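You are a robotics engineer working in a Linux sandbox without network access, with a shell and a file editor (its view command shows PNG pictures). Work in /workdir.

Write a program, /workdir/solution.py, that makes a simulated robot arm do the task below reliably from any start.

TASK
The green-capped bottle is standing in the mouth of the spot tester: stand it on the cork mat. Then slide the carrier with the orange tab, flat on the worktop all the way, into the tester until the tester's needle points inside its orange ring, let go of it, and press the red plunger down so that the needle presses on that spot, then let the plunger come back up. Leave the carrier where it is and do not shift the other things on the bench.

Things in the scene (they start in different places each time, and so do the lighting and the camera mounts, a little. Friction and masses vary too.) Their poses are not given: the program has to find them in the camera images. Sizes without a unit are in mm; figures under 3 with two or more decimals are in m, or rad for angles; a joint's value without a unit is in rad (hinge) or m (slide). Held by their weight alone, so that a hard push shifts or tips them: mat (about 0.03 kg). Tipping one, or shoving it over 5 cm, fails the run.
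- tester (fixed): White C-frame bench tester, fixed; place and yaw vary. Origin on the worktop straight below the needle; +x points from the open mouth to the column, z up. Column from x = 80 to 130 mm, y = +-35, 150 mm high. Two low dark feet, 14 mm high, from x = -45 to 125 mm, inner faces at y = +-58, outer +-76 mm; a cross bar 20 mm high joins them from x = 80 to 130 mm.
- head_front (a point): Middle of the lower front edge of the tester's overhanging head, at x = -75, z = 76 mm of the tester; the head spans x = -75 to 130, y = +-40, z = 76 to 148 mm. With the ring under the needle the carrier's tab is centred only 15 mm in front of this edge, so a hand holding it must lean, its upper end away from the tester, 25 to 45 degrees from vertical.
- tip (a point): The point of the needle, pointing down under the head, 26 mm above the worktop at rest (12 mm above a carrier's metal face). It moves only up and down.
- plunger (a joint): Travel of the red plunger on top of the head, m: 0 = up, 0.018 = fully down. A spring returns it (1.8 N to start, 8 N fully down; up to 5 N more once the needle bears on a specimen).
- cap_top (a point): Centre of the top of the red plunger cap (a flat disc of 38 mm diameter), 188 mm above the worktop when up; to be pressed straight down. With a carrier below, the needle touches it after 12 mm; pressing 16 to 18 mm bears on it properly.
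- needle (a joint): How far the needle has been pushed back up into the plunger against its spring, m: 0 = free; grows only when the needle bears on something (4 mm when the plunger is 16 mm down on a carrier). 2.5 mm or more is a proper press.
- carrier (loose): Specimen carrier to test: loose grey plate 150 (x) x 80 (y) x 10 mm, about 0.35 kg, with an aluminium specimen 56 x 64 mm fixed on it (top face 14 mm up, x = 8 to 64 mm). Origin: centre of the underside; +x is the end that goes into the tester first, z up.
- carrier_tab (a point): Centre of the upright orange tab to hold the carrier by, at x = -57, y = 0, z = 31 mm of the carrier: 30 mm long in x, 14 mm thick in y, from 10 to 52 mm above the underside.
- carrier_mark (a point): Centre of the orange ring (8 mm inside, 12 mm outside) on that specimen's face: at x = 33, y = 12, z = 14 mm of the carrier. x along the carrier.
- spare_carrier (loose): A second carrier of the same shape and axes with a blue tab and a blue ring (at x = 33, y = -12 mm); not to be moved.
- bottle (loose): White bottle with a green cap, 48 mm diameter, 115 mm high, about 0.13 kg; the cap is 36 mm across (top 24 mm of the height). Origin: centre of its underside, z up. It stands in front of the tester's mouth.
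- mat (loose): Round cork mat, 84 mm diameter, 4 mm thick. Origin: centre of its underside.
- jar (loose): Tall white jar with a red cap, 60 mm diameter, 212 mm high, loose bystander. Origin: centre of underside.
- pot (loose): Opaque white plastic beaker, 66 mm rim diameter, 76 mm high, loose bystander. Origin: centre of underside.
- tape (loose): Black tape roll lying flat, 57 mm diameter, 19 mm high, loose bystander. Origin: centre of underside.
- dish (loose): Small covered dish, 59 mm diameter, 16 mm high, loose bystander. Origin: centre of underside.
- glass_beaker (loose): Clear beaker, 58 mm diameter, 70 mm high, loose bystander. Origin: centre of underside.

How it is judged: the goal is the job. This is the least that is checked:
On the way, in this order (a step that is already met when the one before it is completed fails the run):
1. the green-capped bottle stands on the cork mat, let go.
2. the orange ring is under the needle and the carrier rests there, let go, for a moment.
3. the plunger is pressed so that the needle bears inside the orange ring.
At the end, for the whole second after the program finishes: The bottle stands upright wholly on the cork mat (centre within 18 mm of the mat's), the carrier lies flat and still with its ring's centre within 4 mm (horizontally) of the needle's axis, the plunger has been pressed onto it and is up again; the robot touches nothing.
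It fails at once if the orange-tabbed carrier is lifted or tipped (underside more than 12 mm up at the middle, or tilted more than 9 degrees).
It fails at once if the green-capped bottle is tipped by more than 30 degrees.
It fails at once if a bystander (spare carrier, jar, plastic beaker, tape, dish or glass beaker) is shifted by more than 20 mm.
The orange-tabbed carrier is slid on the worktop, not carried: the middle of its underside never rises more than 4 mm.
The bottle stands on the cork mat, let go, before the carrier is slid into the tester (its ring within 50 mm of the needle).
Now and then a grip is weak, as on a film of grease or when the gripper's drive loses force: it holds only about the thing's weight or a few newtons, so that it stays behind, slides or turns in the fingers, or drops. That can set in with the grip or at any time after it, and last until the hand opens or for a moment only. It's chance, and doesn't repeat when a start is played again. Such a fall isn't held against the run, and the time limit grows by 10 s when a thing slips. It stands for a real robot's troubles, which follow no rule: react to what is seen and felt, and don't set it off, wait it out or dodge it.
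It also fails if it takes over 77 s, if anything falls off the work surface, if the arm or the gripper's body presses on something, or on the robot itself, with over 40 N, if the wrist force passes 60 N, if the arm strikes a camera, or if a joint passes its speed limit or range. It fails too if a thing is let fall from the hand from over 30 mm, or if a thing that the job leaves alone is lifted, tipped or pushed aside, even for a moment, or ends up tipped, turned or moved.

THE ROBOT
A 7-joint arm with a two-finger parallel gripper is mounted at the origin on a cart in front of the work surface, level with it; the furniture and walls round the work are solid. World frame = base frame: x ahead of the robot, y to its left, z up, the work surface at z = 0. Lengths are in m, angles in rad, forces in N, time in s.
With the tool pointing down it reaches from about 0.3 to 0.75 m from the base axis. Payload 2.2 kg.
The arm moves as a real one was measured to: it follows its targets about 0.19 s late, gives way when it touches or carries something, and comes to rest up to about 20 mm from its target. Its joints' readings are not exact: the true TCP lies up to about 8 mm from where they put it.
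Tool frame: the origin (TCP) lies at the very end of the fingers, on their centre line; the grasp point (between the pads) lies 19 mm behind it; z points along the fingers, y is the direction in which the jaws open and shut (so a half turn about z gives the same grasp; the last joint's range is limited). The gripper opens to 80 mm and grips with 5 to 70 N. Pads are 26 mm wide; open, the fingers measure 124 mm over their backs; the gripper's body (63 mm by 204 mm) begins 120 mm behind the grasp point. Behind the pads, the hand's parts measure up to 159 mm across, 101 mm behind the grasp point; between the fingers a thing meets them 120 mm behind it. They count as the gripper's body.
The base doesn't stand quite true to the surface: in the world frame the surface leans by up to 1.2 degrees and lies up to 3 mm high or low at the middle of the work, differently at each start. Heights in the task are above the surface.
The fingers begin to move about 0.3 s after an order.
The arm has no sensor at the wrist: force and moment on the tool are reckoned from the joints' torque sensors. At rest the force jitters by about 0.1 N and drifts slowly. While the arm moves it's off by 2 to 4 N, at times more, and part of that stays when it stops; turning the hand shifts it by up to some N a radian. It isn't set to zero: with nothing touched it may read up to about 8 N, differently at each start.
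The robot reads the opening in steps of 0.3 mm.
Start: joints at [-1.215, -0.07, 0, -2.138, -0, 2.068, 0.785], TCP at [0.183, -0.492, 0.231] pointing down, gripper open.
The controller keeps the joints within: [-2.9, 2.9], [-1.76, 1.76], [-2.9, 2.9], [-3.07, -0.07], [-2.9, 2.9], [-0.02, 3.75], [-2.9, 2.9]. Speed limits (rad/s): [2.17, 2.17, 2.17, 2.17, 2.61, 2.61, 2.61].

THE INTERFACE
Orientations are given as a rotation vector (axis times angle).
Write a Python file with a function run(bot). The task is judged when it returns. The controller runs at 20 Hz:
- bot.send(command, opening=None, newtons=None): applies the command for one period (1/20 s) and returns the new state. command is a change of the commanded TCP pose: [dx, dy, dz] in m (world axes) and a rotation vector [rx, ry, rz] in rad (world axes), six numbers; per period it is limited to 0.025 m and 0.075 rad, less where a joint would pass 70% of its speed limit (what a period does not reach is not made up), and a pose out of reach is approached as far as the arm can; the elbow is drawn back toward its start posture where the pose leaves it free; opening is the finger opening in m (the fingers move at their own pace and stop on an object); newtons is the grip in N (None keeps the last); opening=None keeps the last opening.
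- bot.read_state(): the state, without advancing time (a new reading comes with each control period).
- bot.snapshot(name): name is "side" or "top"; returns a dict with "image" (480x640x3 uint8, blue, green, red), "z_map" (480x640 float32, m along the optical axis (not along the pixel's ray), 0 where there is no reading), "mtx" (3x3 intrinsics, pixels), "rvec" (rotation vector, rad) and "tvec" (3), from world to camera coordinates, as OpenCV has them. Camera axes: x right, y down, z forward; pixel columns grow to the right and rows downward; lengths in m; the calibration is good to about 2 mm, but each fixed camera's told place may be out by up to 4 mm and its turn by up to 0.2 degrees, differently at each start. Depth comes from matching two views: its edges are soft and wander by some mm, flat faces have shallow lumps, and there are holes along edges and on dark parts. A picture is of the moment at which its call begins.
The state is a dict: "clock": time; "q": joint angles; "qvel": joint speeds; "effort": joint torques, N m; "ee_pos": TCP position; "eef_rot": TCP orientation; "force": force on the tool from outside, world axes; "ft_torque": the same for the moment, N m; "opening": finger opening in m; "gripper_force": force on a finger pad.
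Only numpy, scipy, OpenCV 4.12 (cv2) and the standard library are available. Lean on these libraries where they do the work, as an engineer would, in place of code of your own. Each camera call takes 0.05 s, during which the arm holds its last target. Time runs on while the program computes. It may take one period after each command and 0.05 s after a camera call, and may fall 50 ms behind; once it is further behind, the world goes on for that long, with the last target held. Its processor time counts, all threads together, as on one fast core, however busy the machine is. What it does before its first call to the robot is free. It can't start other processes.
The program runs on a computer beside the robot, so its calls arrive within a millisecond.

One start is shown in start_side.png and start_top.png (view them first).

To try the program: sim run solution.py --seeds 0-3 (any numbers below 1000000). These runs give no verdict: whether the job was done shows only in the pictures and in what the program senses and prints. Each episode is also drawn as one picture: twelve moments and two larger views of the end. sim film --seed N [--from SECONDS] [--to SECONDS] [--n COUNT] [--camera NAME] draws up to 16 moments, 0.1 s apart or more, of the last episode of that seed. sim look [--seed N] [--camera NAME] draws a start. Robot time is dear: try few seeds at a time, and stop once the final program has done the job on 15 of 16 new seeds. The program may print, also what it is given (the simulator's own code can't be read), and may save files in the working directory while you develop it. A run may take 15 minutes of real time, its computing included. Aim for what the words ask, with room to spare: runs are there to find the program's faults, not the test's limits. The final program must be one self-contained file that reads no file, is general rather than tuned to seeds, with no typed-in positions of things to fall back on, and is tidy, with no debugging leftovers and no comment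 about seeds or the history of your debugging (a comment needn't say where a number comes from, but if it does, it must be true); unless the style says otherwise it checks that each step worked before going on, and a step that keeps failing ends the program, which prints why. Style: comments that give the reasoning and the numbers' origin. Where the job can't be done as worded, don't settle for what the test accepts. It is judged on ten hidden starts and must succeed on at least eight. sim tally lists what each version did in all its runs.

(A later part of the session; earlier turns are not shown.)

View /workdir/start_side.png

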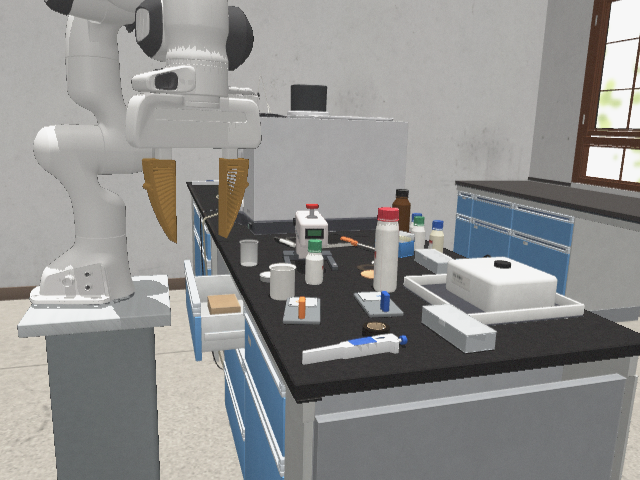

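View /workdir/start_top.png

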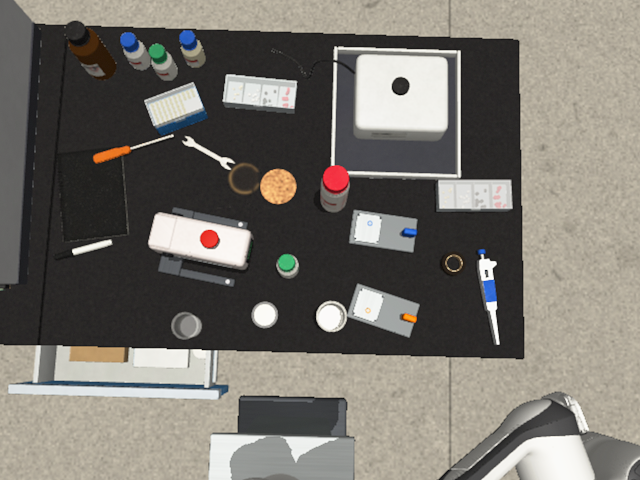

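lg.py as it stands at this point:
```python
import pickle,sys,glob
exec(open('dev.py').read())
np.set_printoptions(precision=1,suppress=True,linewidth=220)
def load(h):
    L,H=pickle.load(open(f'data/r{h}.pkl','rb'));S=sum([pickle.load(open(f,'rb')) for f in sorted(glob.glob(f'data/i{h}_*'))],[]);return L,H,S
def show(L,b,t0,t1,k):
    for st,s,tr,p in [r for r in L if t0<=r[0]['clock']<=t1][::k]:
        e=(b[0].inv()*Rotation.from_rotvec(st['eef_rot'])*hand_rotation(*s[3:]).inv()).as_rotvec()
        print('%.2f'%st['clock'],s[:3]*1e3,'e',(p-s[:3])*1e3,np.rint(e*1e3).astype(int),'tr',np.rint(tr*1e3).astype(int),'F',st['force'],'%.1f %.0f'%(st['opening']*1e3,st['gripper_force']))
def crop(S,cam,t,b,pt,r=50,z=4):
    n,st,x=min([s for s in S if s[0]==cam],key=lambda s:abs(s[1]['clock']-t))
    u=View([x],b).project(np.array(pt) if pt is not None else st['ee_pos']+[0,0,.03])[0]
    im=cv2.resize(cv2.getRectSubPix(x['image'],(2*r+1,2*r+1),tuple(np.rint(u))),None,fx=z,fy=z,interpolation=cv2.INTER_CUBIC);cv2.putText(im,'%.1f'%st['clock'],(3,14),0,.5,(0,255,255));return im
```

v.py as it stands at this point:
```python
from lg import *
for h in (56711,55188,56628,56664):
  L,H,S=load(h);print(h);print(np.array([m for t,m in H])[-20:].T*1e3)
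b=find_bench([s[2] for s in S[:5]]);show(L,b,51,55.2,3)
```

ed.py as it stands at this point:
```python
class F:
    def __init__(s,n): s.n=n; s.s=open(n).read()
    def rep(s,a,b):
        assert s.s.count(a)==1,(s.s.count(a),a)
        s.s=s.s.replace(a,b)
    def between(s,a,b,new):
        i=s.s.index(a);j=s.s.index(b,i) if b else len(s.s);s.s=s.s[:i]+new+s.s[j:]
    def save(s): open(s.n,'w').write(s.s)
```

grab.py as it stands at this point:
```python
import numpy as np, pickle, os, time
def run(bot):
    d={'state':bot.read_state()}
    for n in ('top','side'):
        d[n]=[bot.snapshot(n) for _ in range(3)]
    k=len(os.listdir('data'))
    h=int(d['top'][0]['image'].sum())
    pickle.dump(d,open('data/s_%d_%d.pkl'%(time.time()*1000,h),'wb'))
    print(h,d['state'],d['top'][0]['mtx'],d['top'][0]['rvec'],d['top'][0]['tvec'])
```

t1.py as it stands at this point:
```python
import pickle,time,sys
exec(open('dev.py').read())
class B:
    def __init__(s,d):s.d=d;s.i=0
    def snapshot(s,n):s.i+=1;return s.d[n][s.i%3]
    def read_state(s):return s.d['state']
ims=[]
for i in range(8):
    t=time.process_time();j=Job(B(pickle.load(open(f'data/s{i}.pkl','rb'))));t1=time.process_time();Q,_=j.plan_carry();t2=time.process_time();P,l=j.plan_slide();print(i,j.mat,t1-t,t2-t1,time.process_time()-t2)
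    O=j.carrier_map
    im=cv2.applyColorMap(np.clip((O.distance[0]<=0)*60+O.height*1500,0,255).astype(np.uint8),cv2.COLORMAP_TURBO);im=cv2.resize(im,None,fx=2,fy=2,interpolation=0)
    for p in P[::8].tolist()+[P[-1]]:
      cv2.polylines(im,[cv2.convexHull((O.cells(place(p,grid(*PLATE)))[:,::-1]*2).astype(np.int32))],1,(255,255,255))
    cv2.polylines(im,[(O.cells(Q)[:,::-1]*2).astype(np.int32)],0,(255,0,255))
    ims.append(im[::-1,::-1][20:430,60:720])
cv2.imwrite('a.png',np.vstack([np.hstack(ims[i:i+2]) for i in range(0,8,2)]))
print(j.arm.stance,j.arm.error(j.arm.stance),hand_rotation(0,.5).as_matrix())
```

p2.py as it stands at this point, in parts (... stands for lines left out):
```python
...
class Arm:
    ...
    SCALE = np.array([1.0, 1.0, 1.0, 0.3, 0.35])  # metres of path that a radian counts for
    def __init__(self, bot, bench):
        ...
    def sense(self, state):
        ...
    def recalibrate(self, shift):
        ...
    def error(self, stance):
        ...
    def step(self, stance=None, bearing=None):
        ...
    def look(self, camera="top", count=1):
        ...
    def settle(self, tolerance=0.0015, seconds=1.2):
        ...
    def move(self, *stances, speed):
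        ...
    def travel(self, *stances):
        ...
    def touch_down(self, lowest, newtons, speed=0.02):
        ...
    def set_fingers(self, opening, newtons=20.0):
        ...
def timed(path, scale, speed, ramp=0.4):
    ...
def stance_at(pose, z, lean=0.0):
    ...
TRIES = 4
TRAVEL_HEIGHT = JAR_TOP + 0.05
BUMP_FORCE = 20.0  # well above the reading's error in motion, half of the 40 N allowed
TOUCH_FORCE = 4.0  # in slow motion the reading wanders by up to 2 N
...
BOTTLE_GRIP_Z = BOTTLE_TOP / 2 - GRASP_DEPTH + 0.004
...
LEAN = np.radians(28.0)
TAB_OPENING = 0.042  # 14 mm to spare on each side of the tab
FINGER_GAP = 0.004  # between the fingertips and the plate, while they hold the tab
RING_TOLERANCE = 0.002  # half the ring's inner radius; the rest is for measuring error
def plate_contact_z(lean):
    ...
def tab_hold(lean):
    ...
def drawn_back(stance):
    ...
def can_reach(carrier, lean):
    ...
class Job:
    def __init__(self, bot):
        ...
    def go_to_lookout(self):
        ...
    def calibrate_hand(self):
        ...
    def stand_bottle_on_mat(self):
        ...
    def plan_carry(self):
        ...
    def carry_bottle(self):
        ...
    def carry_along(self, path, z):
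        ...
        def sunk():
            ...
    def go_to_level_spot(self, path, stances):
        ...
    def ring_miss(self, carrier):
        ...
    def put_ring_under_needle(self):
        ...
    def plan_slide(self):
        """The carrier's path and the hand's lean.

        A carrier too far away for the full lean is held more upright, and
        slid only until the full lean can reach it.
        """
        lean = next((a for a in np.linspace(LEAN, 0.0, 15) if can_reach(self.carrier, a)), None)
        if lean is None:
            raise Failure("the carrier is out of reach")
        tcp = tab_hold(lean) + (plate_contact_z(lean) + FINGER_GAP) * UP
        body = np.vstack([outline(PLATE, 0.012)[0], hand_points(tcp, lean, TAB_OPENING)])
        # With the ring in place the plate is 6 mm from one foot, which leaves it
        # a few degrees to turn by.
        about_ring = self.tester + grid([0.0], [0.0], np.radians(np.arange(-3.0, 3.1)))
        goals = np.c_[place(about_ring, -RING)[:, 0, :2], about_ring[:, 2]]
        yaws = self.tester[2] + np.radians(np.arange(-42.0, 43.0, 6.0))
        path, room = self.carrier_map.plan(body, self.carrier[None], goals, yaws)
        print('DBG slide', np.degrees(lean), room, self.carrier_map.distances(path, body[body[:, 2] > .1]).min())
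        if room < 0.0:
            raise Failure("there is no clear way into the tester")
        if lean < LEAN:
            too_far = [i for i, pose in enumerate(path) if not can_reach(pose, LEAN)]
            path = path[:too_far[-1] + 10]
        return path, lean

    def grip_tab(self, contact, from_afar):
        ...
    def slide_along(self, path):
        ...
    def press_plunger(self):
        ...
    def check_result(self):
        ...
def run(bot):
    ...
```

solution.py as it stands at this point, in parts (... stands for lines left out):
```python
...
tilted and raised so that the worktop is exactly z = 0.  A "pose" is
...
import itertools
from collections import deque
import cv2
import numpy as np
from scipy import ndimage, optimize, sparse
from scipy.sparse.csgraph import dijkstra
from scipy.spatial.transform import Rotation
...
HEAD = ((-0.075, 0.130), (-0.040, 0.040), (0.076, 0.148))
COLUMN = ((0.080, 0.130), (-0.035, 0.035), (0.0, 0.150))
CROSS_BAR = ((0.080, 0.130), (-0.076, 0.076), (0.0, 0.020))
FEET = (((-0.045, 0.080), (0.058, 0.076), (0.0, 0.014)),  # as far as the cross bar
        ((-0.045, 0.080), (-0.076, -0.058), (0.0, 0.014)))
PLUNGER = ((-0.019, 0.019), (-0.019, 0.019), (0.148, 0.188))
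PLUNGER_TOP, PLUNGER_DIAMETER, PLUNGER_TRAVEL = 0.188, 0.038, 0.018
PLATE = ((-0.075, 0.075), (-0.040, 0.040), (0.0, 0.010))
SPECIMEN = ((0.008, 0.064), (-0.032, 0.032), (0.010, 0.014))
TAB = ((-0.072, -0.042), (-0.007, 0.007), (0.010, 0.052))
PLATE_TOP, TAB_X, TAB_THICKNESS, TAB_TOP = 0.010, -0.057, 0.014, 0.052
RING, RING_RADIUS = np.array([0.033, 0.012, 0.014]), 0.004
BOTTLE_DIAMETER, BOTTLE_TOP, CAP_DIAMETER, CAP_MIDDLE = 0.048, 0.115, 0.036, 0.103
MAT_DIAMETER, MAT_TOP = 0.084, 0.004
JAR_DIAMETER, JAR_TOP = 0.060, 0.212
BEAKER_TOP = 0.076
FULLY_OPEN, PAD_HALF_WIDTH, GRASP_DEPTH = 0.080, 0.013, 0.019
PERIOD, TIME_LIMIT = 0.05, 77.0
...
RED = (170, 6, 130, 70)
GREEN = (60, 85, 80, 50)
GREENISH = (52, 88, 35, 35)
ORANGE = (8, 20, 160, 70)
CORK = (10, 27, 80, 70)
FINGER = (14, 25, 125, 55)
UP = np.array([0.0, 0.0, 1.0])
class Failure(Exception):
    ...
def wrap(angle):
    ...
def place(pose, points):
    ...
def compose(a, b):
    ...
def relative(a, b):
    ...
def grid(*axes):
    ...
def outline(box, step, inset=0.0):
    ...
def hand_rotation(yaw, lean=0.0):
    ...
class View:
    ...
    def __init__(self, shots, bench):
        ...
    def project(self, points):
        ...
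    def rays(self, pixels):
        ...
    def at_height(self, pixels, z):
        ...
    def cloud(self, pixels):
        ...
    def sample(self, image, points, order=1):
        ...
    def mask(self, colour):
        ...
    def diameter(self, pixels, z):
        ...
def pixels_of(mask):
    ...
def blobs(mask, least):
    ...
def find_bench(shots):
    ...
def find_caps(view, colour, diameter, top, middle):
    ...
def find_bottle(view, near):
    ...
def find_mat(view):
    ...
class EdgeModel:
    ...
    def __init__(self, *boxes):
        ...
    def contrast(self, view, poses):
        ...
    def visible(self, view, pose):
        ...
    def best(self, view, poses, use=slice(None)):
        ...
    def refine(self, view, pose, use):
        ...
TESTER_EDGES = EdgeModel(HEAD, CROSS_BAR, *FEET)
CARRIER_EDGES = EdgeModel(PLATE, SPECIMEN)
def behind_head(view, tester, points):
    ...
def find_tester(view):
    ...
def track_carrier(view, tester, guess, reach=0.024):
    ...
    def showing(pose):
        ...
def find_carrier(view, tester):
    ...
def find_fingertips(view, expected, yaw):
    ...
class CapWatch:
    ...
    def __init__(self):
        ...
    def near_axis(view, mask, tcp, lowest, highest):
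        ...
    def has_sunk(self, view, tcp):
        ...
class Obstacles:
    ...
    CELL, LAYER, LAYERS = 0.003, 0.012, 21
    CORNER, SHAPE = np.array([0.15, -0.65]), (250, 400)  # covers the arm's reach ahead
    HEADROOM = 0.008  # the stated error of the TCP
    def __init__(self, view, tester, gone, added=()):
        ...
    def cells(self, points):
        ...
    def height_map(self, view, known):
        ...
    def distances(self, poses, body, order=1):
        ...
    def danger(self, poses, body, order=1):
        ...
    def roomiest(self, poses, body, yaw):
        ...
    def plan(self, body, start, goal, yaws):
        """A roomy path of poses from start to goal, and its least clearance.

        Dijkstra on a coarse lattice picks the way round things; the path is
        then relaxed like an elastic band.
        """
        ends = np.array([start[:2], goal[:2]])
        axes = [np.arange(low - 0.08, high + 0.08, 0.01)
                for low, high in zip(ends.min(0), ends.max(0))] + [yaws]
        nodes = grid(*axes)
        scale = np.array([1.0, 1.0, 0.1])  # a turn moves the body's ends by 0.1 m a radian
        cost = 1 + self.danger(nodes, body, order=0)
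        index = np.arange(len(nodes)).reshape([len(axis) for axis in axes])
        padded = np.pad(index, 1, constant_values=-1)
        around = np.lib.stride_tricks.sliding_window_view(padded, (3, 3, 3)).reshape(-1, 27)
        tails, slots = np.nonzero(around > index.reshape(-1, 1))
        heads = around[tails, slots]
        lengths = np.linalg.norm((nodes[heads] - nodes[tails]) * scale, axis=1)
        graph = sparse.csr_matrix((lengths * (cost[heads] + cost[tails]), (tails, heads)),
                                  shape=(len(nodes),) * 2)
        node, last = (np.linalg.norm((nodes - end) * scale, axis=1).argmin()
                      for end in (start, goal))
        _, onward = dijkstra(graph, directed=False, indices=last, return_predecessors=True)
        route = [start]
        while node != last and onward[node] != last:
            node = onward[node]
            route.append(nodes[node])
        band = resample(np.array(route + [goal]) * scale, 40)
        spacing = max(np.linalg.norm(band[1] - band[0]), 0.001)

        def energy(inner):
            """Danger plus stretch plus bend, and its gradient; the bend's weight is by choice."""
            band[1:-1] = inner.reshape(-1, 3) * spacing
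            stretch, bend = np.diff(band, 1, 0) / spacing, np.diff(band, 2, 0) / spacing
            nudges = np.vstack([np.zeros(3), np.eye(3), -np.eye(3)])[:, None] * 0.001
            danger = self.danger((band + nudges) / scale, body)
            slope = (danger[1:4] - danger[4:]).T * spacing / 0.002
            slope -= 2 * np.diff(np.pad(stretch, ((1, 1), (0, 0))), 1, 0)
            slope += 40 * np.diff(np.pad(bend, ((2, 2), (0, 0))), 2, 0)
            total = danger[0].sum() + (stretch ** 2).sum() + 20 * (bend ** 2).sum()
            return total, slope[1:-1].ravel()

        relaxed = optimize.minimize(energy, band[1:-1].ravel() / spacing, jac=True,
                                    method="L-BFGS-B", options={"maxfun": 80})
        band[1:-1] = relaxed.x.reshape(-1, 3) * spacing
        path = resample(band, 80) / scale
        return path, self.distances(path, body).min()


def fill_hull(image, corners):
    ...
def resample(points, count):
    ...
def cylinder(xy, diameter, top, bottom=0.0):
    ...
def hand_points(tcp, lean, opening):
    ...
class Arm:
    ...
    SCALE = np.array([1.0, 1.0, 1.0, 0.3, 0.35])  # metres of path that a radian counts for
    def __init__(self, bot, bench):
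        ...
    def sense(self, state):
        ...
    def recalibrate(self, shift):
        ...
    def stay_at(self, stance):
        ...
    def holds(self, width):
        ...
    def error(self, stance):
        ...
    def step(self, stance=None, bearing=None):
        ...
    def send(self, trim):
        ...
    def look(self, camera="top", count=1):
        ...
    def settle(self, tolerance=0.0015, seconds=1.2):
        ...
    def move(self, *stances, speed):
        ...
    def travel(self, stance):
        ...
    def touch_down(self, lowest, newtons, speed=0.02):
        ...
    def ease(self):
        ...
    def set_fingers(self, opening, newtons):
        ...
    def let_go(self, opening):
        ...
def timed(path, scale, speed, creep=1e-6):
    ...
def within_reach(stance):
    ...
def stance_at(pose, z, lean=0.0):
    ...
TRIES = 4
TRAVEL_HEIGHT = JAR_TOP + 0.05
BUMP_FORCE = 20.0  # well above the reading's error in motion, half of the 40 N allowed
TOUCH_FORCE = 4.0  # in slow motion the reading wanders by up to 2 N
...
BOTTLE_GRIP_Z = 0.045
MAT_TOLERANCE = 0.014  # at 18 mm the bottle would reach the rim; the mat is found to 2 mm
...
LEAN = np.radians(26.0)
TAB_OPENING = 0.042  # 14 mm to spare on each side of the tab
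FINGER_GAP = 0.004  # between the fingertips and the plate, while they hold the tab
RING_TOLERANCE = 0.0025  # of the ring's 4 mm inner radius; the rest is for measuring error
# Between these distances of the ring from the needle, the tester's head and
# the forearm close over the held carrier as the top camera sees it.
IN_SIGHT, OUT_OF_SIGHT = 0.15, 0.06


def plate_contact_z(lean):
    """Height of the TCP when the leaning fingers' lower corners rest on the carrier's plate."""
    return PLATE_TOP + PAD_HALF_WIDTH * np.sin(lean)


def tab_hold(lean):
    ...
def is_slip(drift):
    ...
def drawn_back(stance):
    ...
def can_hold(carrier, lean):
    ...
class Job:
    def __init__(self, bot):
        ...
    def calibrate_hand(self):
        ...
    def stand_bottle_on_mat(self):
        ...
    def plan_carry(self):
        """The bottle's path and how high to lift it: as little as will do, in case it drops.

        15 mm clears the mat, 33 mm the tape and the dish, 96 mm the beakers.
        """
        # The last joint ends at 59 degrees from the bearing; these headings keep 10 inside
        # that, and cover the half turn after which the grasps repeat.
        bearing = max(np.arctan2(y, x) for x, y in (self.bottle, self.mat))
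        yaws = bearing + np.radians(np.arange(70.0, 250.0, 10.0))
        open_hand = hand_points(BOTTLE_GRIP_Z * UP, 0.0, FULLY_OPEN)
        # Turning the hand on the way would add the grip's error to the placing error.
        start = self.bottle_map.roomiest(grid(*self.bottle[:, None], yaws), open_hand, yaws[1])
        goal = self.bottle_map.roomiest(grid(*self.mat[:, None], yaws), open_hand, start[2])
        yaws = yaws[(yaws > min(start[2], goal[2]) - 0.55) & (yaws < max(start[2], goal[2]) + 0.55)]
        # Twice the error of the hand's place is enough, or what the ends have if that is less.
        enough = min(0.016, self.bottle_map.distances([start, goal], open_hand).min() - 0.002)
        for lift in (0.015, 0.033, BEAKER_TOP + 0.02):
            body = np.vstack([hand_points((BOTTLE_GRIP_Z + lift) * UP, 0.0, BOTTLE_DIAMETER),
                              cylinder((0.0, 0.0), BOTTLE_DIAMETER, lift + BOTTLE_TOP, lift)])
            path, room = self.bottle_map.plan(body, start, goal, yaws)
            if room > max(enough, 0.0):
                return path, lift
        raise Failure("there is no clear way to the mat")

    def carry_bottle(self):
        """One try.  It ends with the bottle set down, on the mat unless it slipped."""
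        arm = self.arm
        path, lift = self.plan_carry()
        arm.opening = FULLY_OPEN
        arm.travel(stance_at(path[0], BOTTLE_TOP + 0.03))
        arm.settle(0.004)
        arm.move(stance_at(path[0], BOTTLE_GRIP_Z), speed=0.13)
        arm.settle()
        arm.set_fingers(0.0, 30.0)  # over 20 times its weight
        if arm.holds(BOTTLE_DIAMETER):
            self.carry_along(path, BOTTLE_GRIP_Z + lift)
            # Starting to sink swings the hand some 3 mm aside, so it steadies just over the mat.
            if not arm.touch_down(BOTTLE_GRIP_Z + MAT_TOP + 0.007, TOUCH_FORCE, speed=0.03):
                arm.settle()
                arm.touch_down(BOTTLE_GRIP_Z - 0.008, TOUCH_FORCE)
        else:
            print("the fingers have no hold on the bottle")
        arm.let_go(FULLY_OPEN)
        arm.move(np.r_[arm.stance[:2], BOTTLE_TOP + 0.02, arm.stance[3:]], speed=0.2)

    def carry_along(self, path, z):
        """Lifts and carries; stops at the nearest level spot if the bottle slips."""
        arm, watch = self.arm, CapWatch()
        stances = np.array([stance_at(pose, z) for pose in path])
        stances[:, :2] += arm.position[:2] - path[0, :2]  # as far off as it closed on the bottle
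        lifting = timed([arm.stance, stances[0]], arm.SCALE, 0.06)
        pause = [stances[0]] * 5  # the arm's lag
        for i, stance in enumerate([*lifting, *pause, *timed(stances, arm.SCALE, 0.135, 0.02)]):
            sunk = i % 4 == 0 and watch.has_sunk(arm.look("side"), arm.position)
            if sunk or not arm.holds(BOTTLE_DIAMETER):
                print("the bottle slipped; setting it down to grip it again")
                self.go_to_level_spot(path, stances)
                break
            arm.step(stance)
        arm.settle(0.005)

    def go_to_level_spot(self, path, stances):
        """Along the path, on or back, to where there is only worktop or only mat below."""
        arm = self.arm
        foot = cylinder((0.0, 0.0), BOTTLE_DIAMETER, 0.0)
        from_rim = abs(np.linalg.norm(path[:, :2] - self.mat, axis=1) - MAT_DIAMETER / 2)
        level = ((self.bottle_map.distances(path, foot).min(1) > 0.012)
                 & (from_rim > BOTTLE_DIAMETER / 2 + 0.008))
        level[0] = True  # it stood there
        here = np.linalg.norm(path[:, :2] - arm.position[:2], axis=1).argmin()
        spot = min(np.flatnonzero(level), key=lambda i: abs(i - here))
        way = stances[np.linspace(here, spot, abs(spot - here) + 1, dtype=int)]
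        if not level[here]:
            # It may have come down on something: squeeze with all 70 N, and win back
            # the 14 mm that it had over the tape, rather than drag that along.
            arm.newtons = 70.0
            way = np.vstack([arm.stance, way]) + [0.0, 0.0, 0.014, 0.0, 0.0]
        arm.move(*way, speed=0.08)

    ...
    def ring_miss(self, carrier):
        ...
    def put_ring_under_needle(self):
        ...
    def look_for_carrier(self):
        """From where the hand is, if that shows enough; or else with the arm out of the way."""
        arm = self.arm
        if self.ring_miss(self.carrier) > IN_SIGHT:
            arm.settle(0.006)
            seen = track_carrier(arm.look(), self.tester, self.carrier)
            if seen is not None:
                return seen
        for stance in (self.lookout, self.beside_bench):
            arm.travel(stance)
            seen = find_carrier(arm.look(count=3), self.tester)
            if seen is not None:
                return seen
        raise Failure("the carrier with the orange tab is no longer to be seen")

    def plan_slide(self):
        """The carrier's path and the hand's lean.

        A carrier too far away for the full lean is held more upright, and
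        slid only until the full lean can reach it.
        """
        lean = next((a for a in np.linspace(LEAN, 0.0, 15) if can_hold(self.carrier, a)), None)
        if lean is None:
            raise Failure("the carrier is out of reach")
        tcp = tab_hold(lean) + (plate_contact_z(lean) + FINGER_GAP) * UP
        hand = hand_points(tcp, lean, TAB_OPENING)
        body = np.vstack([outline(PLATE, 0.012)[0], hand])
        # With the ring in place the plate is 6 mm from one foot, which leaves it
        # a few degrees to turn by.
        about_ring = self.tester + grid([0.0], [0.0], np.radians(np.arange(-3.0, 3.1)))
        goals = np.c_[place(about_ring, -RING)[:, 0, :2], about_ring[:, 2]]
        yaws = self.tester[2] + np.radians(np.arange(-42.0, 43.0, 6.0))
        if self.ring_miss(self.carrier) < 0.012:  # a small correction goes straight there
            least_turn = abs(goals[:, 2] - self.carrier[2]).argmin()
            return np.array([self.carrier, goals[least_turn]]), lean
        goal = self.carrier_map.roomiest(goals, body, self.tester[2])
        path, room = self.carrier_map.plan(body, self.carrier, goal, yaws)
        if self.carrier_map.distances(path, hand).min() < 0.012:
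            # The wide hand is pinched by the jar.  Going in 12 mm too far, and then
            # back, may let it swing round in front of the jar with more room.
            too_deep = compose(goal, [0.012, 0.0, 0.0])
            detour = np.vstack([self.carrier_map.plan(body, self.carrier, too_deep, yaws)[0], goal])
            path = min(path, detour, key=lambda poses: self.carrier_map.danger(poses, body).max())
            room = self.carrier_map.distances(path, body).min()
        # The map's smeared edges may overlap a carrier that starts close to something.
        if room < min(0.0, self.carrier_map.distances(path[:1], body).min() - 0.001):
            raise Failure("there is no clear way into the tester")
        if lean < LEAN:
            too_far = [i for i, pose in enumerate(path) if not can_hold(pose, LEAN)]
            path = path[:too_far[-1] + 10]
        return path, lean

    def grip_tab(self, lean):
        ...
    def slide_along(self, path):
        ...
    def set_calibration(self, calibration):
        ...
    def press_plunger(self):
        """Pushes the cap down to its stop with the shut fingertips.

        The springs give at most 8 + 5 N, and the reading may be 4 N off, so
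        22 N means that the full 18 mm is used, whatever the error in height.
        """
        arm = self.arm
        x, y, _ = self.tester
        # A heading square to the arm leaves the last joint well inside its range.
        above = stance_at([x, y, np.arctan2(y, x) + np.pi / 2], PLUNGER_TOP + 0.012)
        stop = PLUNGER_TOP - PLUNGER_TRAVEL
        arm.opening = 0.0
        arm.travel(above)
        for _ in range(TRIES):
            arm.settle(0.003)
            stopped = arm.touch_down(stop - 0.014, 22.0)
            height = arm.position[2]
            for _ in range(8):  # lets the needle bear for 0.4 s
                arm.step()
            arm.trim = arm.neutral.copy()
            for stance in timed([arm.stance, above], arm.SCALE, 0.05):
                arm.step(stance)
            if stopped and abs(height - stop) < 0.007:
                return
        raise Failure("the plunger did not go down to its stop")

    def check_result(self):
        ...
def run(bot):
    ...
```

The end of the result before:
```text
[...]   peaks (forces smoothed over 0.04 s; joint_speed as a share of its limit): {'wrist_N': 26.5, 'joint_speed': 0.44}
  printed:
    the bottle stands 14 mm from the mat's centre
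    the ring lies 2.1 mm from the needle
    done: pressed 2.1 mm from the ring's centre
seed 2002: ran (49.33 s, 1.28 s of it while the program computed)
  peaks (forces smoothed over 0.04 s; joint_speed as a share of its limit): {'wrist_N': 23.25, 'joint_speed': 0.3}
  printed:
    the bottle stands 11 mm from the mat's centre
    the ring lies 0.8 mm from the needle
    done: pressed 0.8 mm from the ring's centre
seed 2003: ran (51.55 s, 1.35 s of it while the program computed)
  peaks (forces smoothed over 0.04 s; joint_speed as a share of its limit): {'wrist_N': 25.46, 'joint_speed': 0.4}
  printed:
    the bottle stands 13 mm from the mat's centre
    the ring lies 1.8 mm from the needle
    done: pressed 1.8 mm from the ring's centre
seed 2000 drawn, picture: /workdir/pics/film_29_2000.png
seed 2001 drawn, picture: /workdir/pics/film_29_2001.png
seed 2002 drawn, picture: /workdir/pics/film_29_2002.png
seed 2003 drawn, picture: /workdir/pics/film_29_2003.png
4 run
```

```bash
cd /workdir; cat > inj2.py <<'E'

def run(bot):
    import pickle
    r=_Rec(bot); j=Job(r); a=j.arm; O={}
    def rec(n):
        a.settle(); O[n]=(a.position.copy(),a.rotation.as_rotvec(),a.state,[bot.snapshot('side') for _ in range(3)],bot.snapshot('top'))
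    rec('start'); j.calibrate_hand(); rec('look')
    path,lift=j.plan_carry()
    a.travel(stance_at([*j.bottle,1.3],BOTTLE_TOP+0.03)); rec('shut')
    a.opening=.08; a.travel(stance_at(path[0],BOTTLE_TOP+0.03)); a.settle(); a.move(stance_at(path[0],BOTTLE_GRIP_Z),speed=.13); rec('open')
    a.set_fingers(0.,30.); rec('grip'); p=a.position.copy(); a.let_go(.08); a.travel(j.lookout)
    B=find_bottle(a.look(count=2),j.bottle); print('pushed',(B-p[:2])*1e3,relative(np.r_[p[:2],path[0,2]],np.r_[B,0])*1e3)
    h=int(r.S[0][2]['tvec'][1]*1e5); print(h); pickle.dump((a.bench,j.tester,j.bottle,O),open(f'data/c{h}.pkl','wb'))
E
cat dev.py wrap.py inj2.py > try.py; sim run try.py --seeds 2001,2,12
```

```text
seed 2001: ran (17.68 s, 0.73 s of it while the program computed)
  peaks (forces smoothed over 0.04 s; joint_speed as a share of its limit): {'wrist_N': 2.27, 'joint_speed': 0.53}
  printed:
    DBG tester [ 0.4339 -0.8544  9.3517] 121 137
    DBG offset [ 1.3045 10.9384  0.    ]
    DBG ends [0.0519 0.0452]
    DBG carry 0.015 0.013704455661851874 [123.5382 133.5382]
    DBG carry 0.033 0.026828776102339396 [123.5382 133.5382]
    pushed [-4.4925 -2.3962] [    0.4848     5.0685 -2156.1485]
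    56524
seed 2: ran (16.3 s, 0.4 s of it while the program computed)
  peaks (forces smoothed over 0.04 s; joint_speed as a share of its limit): {'wrist_N': 2.45, 'joint_speed': 0.51}
  printed:
    DBG tester [ 0.003  -1.5757  2.5057] 88 143
    DBG offset [5.2724 6.8119 0.    ]
    DBG ends [0.046  0.0673]
    DBG carry 0.015 0.037089678760896076 [73.4021 73.4021]
    pushed [-4.3367  3.4036] [    2.023      5.1282 -1281.1089]
    55403
seed 12: ran (18.04 s, 0.64 s of it while the program computed)
  peaks (forces smoothed over 0.04 s; joint_speed as a share of its limit): {'wrist_N': 2.32, 'joint_speed': 0.53}
  printed:
    DBG tester [ 0.3262 -1.2708  2.4437] 105 143
    DBG offset [1.5749 8.5994 0.    ]
    DBG ends [0.0355 0.0473]
    DBG carry 0.015 0.0057599807252371035 [100.196 120.196]
    DBG carry 0.033 0.030174646800979685 [100.196 120.196]
    pushed [-5.1165  1.0188] [    1.9084     4.8554 -1748.7495]
    55625
seed 2 drawn, picture: /workdir/pics/film_32_2.png
seed 12 drawn, picture: /workdir/pics/film_32_12.png
seed 2001 drawn, picture: /workdir/pics/film_32_2001.png
3 run
```

```bash
cd /workdir; cat > v.py <<'E'
from lg import *
rows=[]
for h in (56524,55403,55625):
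  b,T,B,O=pickle.load(open(f'data/c{h}.pkl','rb'));t=[]
  v=View(O['start'][3],b)
  ax=v.rotation[2].copy();ax[2]=0;ax/=np.linalg.norm(ax)
  def loc(v,px,ref):
    d=ref-v.eye;u=d*[1,1,0];u/=np.linalg.norm(u);l=np.array([-u[1],u[0],0]);dep=v.project(ref)[1]
    P=v.eye+v.rays(px)*dep-ref;C=v.cloud(px)-ref
    return P@l,P[:,2],C@u,C[:,2]
  ref=np.r_[T[:2],.183];px=[p for p in blobs(v.mask((170,6,90,60)),20) if np.linalg.norm(p.mean(0)-v.project(ref)[0])<10][0];l0,z0,_,_=loc(v,px,ref);print(h,'plunger left',l0.mean()*1e3,'z',z0.mean()*1e3)
  for n in ('look','shut','open','grip'):
    p,r,st,sd,tp=O[n];v=View(sd,b);px=pixels_of(v.mask((13,25,90,50)));l,z,_,_=loc(v,px,p)
    k=(abs(l)<.085)&(z>-.02)&(z<.115)&(abs(v.depth[px[:,1],px[:,0]]-v.project(p)[1])<(9 if n in('look','shut') else .15));px=px[k];l,z,u,cz=loc(v,px,p)
    print(' ',n,'left tip %.1f all %.1f'%((l[z<z.min()+.02].mean()-l0.mean())*1e3,(l.mean()-l0.mean())*1e3),'z %.1f'%((z.min()-z0.mean())*1e3),'range %.1f'%(np.median(u)*1e3))
    if n!='open':
      w=View([tp],b) if n=='look' else v;im=(tp if n=='look' else sd[0])['image'];q=p+(Rotation.from_rotvec(r).apply([-.013,0,0]) if n=='look' else 0);u=w.project(q)[0]
      c=cv2.resize(cv2.getRectSubPix(im,(41,41),tuple(u)),(410,410),interpolation=cv2.INTER_CUBIC);cv2.drawMarker(c,(205,205),(255,0,255));t.append(c)
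  rows.append(np.hstack(t))
cv2.imwrite('a.png',np.vstack(rows))
E
python3 v.py
```

View /workdir/a.png

```text
56524 plunger left -6.5998900165417504 z 0.43752392820988
  look left tip -4.2 all -17.7 z -6.3 range -43.1
  shut left tip 4.2 all 4.5 z -6.2 range -6.9
  open left tip 29.9 all 11.8 z -14.1 range -33.9
  grip left tip 20.8 all 10.3 z -11.2 range -33.0
55403 plunger left 4.061151885976412 z -1.0040325025401493
  look left tip -1.8 all -4.5 z -2.6 range -52.7
  shut left tip 4.2 all 4.2 z -2.4 range -4.2
  open left tip -45.1 all -51.7 z 8.3 range -11.5
  grip left tip 6.2 all -13.6 z -3.8 range -4.8
55625 plunger left 5.518811731269519 z 0.5260149367823733
  look left tip -3.3 all -7.8 z -7.5 range -49.3
  shut left tip 3.3 all 2.0 z -8.8 range -3.3
  open left tip 14.9 all -8.1 z -12.2 range 12.3
  grip left tip 12.0 all 5.4 z -9.6 range -4.6
```

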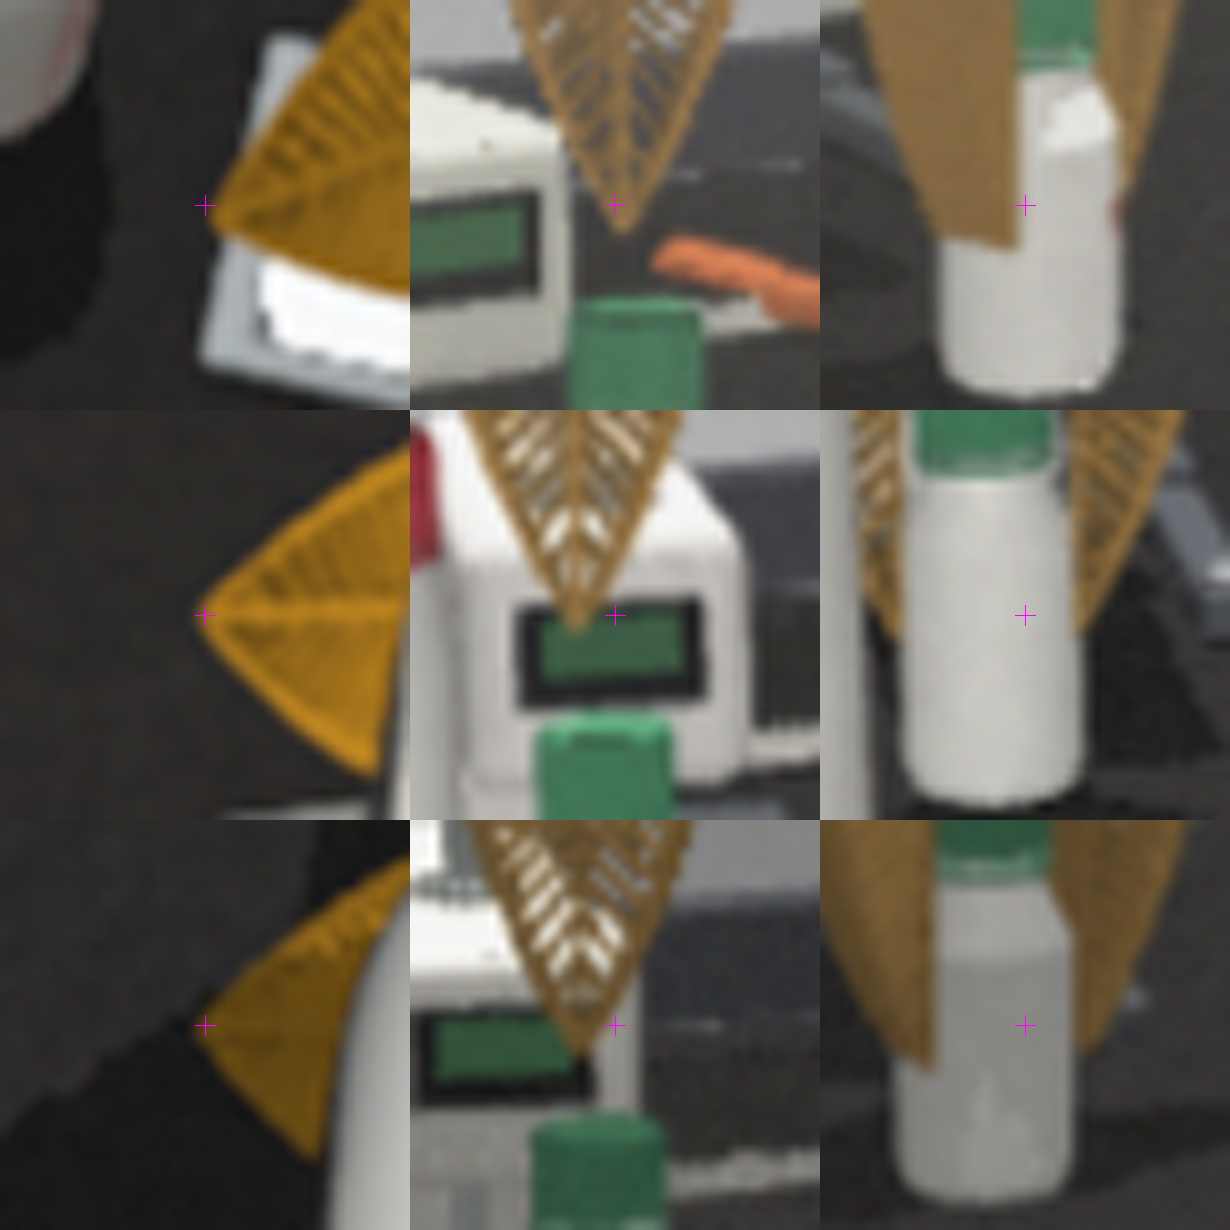

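```bash
cd /workdir; python3 - <<'E'
from ed import F
f=F('dev.py')
f.rep("def plate_contact_z",'''def upright_at(pose, z):
    """The stance that puts the upright hand over a pose.

    The top camera sees the fingertips only when the hand leans.  Upright, this
    arm stands 4 to 5 mm nearer to its base than that calibration says, as
    measured by how far closing the fingers shifted the bottle.
    """
    x, y = np.multiply(pose[:2], 1 + 0.005 / np.hypot(*pose[:2]))
    return stance_at([x, y, pose[2]], z)


def plate_contact_z''')
f.rep("stance_at(path[0], BOTTLE_TOP + 0.03)","upright_at(path[0], BOTTLE_TOP + 0.03)")
f.rep("stance_at(path[0], BOTTLE_GRIP_Z)","upright_at(path[0], BOTTLE_GRIP_Z)")
f.rep("[stance_at(pose, z) for pose in path]","[upright_at(pose, z) for pose in path]")
f.rep("arm.position[:2] - path[0, :2]  # as far off as it closed on the bottle","arm.position[:2] - stances[0, :2]  # as far off as when it gripped")
f.rep("here = np.linalg.norm(path[:, :2]","here = np.linalg.norm(stances[:, :2]")
f.rep("above = stance_at([x, y,","above = upright_at([x, y,")
f.save()
E
grep -v DBG dev.py > solution.py; awk 'length>100' solution.py; sim run solution.py --seeds 3000-3003 | grep -v drawn
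```

```text
seed 3000: ran (50.53 s, 1.18 s of it while the program computed)
  peaks (forces smoothed over 0.04 s; joint_speed as a share of its limit): {'wrist_N': 27.33, 'joint_speed': 0.38}
  printed:
    the bottle stands 8 mm from the mat's centre
    the ring lies 1.3 mm from the needle
    done: pressed 1.3 mm from the ring's centre
seed 3001: ran (50.31 s, 1.21 s of it while the program computed)
  peaks (forces smoothed over 0.04 s; joint_speed as a share of its limit): {'wrist_N': 25.98, 'joint_speed': 0.41}
  printed:
    the bottle stands 7 mm from the mat's centre
    the ring lies 1.6 mm from the needle
    done: pressed 1.6 mm from the ring's centre
seed 3002: ran (49.33 s, 1.12 s of it while the program computed)
  peaks (forces smoothed over 0.04 s; joint_speed as a share of its limit): {'wrist_N': 27.05, 'joint_speed': 0.41}
  printed:
    the bottle stands 5 mm from the mat's centre
    the ring lies 1.0 mm from the needle
    done: pressed 1.0 mm from the ring's centre
seed 3003: ran (54.84 s, 1.44 s of it while the program computed)
  peaks (forces smoothed over 0.04 s; joint_speed as a share of its limit): {'wrist_N': 25.08, 'joint_speed': 0.54}
  printed:
    the bottle stands 2 mm from the mat's centre
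    the ring lies 295.6 mm from the needle
    the ring lies 0.5 mm from the needle
    done: pressed 0.5 mm from the ring's centre
4 run
```

```bash
cd /workdir; sim run solution.py --seeds 3004-3009 | grep -v drawn
```

```text
seed 3004: ran (46.42 s, 0.97 s of it while the program computed)
  peaks (forces smoothed over 0.04 s; joint_speed as a share of its limit): {'wrist_N': 25.48, 'joint_speed': 0.47}
  printed:
    the bottle stands 3 mm from the mat's centre
    the ring lies 0.9 mm from the needle
    done: pressed 0.9 mm from the ring's centre
seed 3005: ran (19.89 s, 1.44 s of it while the program computed)
  peaks (forces smoothed over 0.04 s; joint_speed as a share of its limit): {'wrist_N': 6.71, 'joint_speed': 0.46}
  printed:
    the bottle stands 4 mm from the mat's centre
    stopped: there is no clear way into the tester
seed 3006: ran (45.75 s, 1.0 s of it while the program computed)
  peaks (forces smoothed over 0.04 s; joint_speed as a share of its limit): {'wrist_N': 27.45, 'joint_speed': 0.5}
  printed:
    the bottle stands 2 mm from the mat's centre
    the ring lies 0.7 mm from the needle
    done: pressed 0.7 mm from the ring's centre
seed 3007: ran (51.23 s, 1.38 s of it while the program computed)
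  peaks (forces smoothed over 0.04 s; joint_speed as a share of its limit): {'wrist_N': 25.65, 'joint_speed': 0.37}
  printed:
    the bottle stands 5 mm from the mat's centre
    the ring lies 1.0 mm from the needle
    done: pressed 1.0 mm from the ring's centre
seed 3008: ran (49.22 s, 1.07 s of it while the program computed)
  peaks (forces smoothed over 0.04 s; joint_speed as a share of its limit): {'wrist_N': 25.71, 'joint_speed': 0.42}
  printed:
    the bottle stands 7 mm from the mat's centre
    the ring lies 1.4 mm from the needle
    done: pressed 1.4 mm from the ring's centre
seed 3009: ran (47.1 s, 1.05 s of it while the program computed)
  peaks (forces smoothed over 0.04 s; joint_speed as a share of its limit): {'wrist_N': 23.48, 'joint_speed': 0.55}
  printed:
    the bottle stands 6 mm from the mat's centre
    the ring lies 0.4 mm from the needle
    done: pressed 0.4 mm from the ring's centre
6 run
```

```bash
cd /workdir; sim run grab.py --seeds 3005 | head -1; mv data/s_*.pkl data/s8.pkl; cat > v.py <<'E'
from lg import *
class B:
    def __init__(s,d):s.d=d;s.i=0
    def snapshot(s,n):s.i+=1;return s.d[n][s.i%3]
    def read_state(s):return s.d['state']
d=pickle.load(open('data/s8.pkl','rb'));j=Job(B(d));v=View(d['top'],j.arm.bench);T=j.tester
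J=find_caps(v,RED,.06,.212,.2)[0];print(T*1e3,J*1e3,relative(T,np.r_[J,0])*1e3)
O=j.carrier_map;pl=O.plan
def plan(body,s,g,y):
    P,r=pl(body,s,g,y);D=O.distances(P,body);print('room',r)
    for p,x in list(zip(P,D))[::-4][:12]+[(P[0],D[0])]:print(relative(T,compose(p,RING*[1,1,0]))*1e3,x[body[:,2]<.011].min()*1e3//1,x[body[:,2]>.011].min()*1e3//1,body[x.argmin()]*1e3)
    return P,r
O.plan=plan
try:j.plan_slide()
except Failure as e:print(e)
cv2.imwrite('a.png',cv2.resize(d['top'][0]['image'][130:360,130:500],None,fx=3,fy=3,interpolation=cv2.INTER_CUBIC))
E
python3 v.py
```

View /workdir/a.png

```text
seed 3005: ran (1.6 s)
DBG tester [ 0.9 -1.2  2.1] 79 139
[ 533.6  173.1 1621.1] [689.8 -98.8] [ -279.5  -142.3 -1621.1]
room -0.001824688776528577
[0. 0. 0.] 4.0 -2.0 [-41.3  14.6 157.6]
[-21.3   7.6 -21.6] 12.0 19.0 [ 40.4 -40.   10. ]
[-42.8  12.8 -59.4] 15.0 41.0 [ 75. -40.  10.]
[ -64.3   15.7 -115.5] 17.0 53.0 [51.9 40.  10. ]
[ -85.4   16.3 -191.5] 17.0 49.0 [ 75. -40.  10.]
[-105.7   12.8 -295.8] 33.0 53.0 [75. 40. 10.]
[-124.5    4.4 -425.2] 39.0 44.0 [-75.  40.  10.]
[-142.3   -8.4 -559.1] 37.0 41.0 [-75.  40.  10.]
[-162.8  -19.6 -637.7] 35.0 40.0 [-75.  40.  10.]
[-184.2  -27.9 -632.8] 36.0 44.0 [ 75. -40.  10.]
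[-203.   -35.  -555.6] 37.0 39.0 [-75.   28.6  10. ]
[-220.5  -38.1 -430.9] 23.0 34.0 [-75.  40.  10.]
[-400.   -59.3  385.4] 25.0 30.0 [-75.   17.1  10. ]
room -0.01378919290315362
[12.  0.  0.] 4.0 -14.0 [-41.3  14.6 157.6]
[-10.5   6.2 -16.2] 10.0 9.0 [-41.3  14.6 157.6]
[-33.1  11.2 -43.7] 15.0 31.0 [ 51.9 -40.   10. ]
[-55.4  14.6 -87.6] 15.0 54.0 [ 75. -40.  10.]
[ -77.4   15.9 -153.4] 16.0 48.0 [ 75. -40.  10.]
[ -98.8   14.4 -244. ] 27.0 51.0 [ 75. -40.  10.]
[-119.     8.4 -363.7] 41.0 46.0 [-75.  40.  10.]
[-136.7   -3.9 -508.5] 37.0 41.0 [-75.  40.  10.]
[-156.2  -16.7 -625. ] 36.0 40.0 [-75.  40.  10.]
[-178.5  -25.  -639.6] 37.0 42.0 [-75.  40.  10.]
[-198.5  -32.8 -577.7] 37.0 40.0 [ 75. -40.  10.]
[-216.6  -37.  -459.3] 24.0 35.0 [-75.  40.  10.]
[-400.   -59.3  385.4] 25.0 30.0 [-75.   17.1  10. ]
DBG slide 7.42857142857143 -0.001824688776528577 -0.001824688776528577 80
there is no clear way into the tester
```

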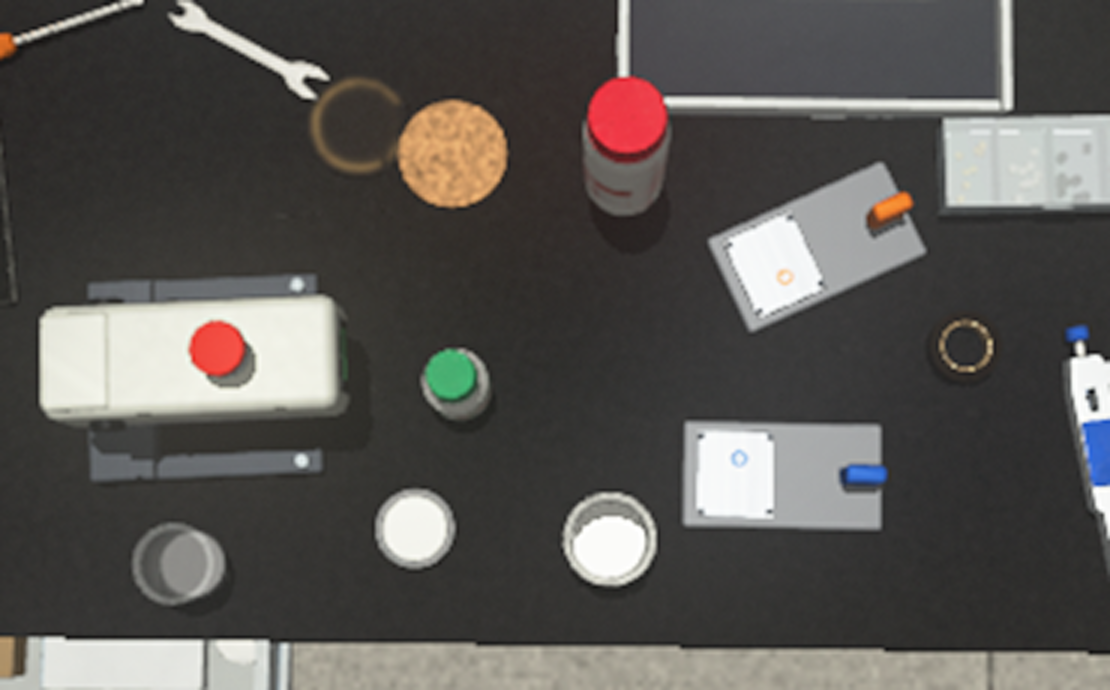

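```bash
cd /workdir; python3 - <<'E'
from ed import F
f=F('dev.py')
f.rep("""        tcp = tab_hold(lean) + (plate_contact_z(lean) + FINGER_GAP) * UP
        hand = hand_points(tcp, lean, TAB_OPENING)
""","""        # Both leans need room, as the hand changes from one to the other on the way.
        hand = np.vstack([hand_points(tab_hold(a) + (plate_contact_z(a) + FINGER_GAP) * UP,
                                      a, TAB_OPENING) for a in {lean, LEAN}])
""")
f.rep("""        path, room = self.carrier_map.plan(body, self.carrier, goal, yaws)
        if self.carrier_map.distances(path, hand).min() < 0.012:""","""        path = self.carrier_map.plan(body, self.carrier, goal, yaws)
        if lean < LEAN:
            too_far = [i for i, pose in enumerate(path) if not can_hold(pose, LEAN)]
            path = path[:too_far[-1] + 10]  # some 5 cm more, so that it can also hover there
        elif self.carrier_map.distances(path, hand).min() < 0.012:""")
f.rep("too_deep, yaws)[0], goal])","too_deep, yaws), goal])")
f.rep("            room = self.carrier_map.distances(path, body).min()\n","        room = self.carrier_map.distances(path, body).min(1)\n")
f.rep("np.degrees(lean), room,","np.degrees(lean), room.min(),")
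f.rep("if room < min(0.0, self.carrier_map.distances(path[:1], body).min() - 0.001):","if room.min() < min(0.0, room[0] - 0.001):")
f.rep("""        if lean < LEAN:
            too_far = [i for i, pose in enumerate(path) if not can_hold(pose, LEAN)]
            path = path[:too_far[-1] + 10]
""","")
f.rep("""        path = resample(band, 80) / scale
        return path, self.distances(path, body).min()""","        return resample(band, 80) / scale")
f.rep("from start to goal, and its least clearance.","from start to goal.")
f.rep("            path, room = self.bottle_map.plan(body, start, goal, yaws)\n","            path = self.bottle_map.plan(body, start, goal, yaws)\n            room = self.bottle_map.distances(path, body).min()\n")
f.between("        if self.ring_miss(self.carrier) > IN_SIGHT:\n            arm.settle(0.006)","            arm.travel(stance)\n","""        vantages = [self.lookout, self.beside_bench]
        if self.ring_miss(self.carrier) > IN_SIGHT:
            if can_hold(self.carrier, LEAN):  # a more upright hand would hide it
                arm.move(np.r_[arm.stance[:4], LEAN], speed=0.2)
            arm.settle(0.006)
            seen = track_carrier(arm.look(), self.tester, self.carrier)
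            if seen is not None:
                return seen
            vantages = [self.beside_bench]  # this far out it is below the lookout
        for stance in vantages:
""")
f.save()
E
grep -v DBG dev.py > solution.py; awk 'length>100' solution.py; sed -i 's/range(8):/range(9):/' t1.py; OMP_NUM_THREADS=1 python3 t1.py | grep -E "slide"; cat dev.py wrap.py > try.py; sim run try.py --seeds 3005,113
```

```text
DBG slide 26.0 0.0049361621537605295 0.018590805454452613 80
DBG slide 26.0 0.004717399650211528 0.018182638401893936 80
DBG slide 26.0 0.004238840855640616 0.010124745834850958 81
DBG slide 26.0 0.005317038447635857 0.011178941081027273 80
DBG slide 26.0 0.003813015870828447 0.02490692885372284 80
DBG slide 26.0 0.0051726743047989035 0.01764753319143782 80
DBG slide 20.42857142857143 0.03488129039212931 0.0457035049904874 14
DBG slide 26.0 0.00449020929251454 0.029133557336738183 80
DBG slide 7.42857142857143 0.012296786534109639 0.012296786534109639 21
seed 3005: ran (58.64 s, 1.99 s of it while the program computed)
  peaks (forces smoothed over 0.04 s; joint_speed as a share of its limit): {'wrist_N': 24.84, 'joint_speed': 0.46}
  printed:
    DBG tester [ 0.8779 -1.1263  2.1061] 78 139
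    DBG offset [0.8897 2.9136 0.    ]
    DBG ends [0.0573 0.0716]
    DBG carry 0.015 0.048102973311161666 [82.67 82.67]
    59;58;58;58;59;59;58;59;58;58;58;58;57;57;57;the bottle stands 4 mm from the mat's centre
    DBG slide 7.42857142857143 0.012285569162321663 0.012285569162321663 21
    DBG offset [ 0.8897  2.9136 -3.9213]
    18/21 15/23 16/23 12/22 15/19 12/19 19/17 11/10 16/4 6/1 15/3 18/2 16/2 DBG slid 27.5583 4 [-0.0018  0.0017 -0.0189] [-0.0002 -0.0027 -0.0039] 0.007107207155720795 [-291.973   -20.8985   60.0793]
    DBG ring [-291.5972  -18.4975   48.101 ] 30.4583
    the ring lies 292.2 mm from the needle
    DBG slide 26.0 0.004457237015386073 0.029254475471942952 80
    DBG offset [-3.5973 -3.0906  1.3509]
    11/43 11/42 2/31 DBG slid 45.7917 49 [-0.0007 -0.0028  0.0093] [-0.0023 -0.0046  0.0014] 0.0029799987321697057 [-1.0995 -0.3686 17.2802]
    16/15 DBG ring [-0.2981  0.0901 26.6393] 49.1417
    the ring lies 0.3 mm from the needle
    DBG press 0.17213741144127123
    DBG cap 0.04057457893122207
    16/15 done: pressed 0.3 mm from the ring's centre
    log 55139
seed 113: ran (46.64 s, 1.19 s of it while the program computed)
  peaks (forces smoothed over 0.04 s; joint_speed as a share of its limit): {'wrist_N': 24.74, 'joint_speed': 0.5}
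  printed:
    DBG tester [ 0.2471 -1.1627  4.5185] 104 141
    DBG offset [5.4253 8.5424 0.    ]
    DBG ends [0.0488 0.0623]
    DBG carry 0.015 0.039089033290439376 [72.7339 72.7339]
    61;61;61;62;62;62;62;62;62;62;61;61;61;62;61;61;61;61;61;61;61;61;61;60;the bottle stands 6 mm from the mat's centre
    DBG slide 26.0 0.004322227069848505 0.012442780350811953 80
    DBG offset [ 5.4253  8.5424 -4.7115]
    12/47 12/42 0/21 DBG slid 34.3917 4 [ 0.0046  0.008  -0.0031] [ 0.004   0.0071 -0.0047] 0.0002860515311252933 [ -0.5277   0.4034 -16.3403]
    15/11 DBG ring [  0.252    1.1128 -21.4258] 37.7417
    the ring lies 1.1 mm from the needle
    DBG press 0.17012454101961116
    DBG cap 0.043933007190655626
    15/11 done: pressed 1.2 mm from the ring's centre
    log 54937
seed 113 drawn, picture: /workdir/pics/film_45_113.png
seed 3005 drawn, picture: /workdir/pics/film_45_3005.png
2 run
```

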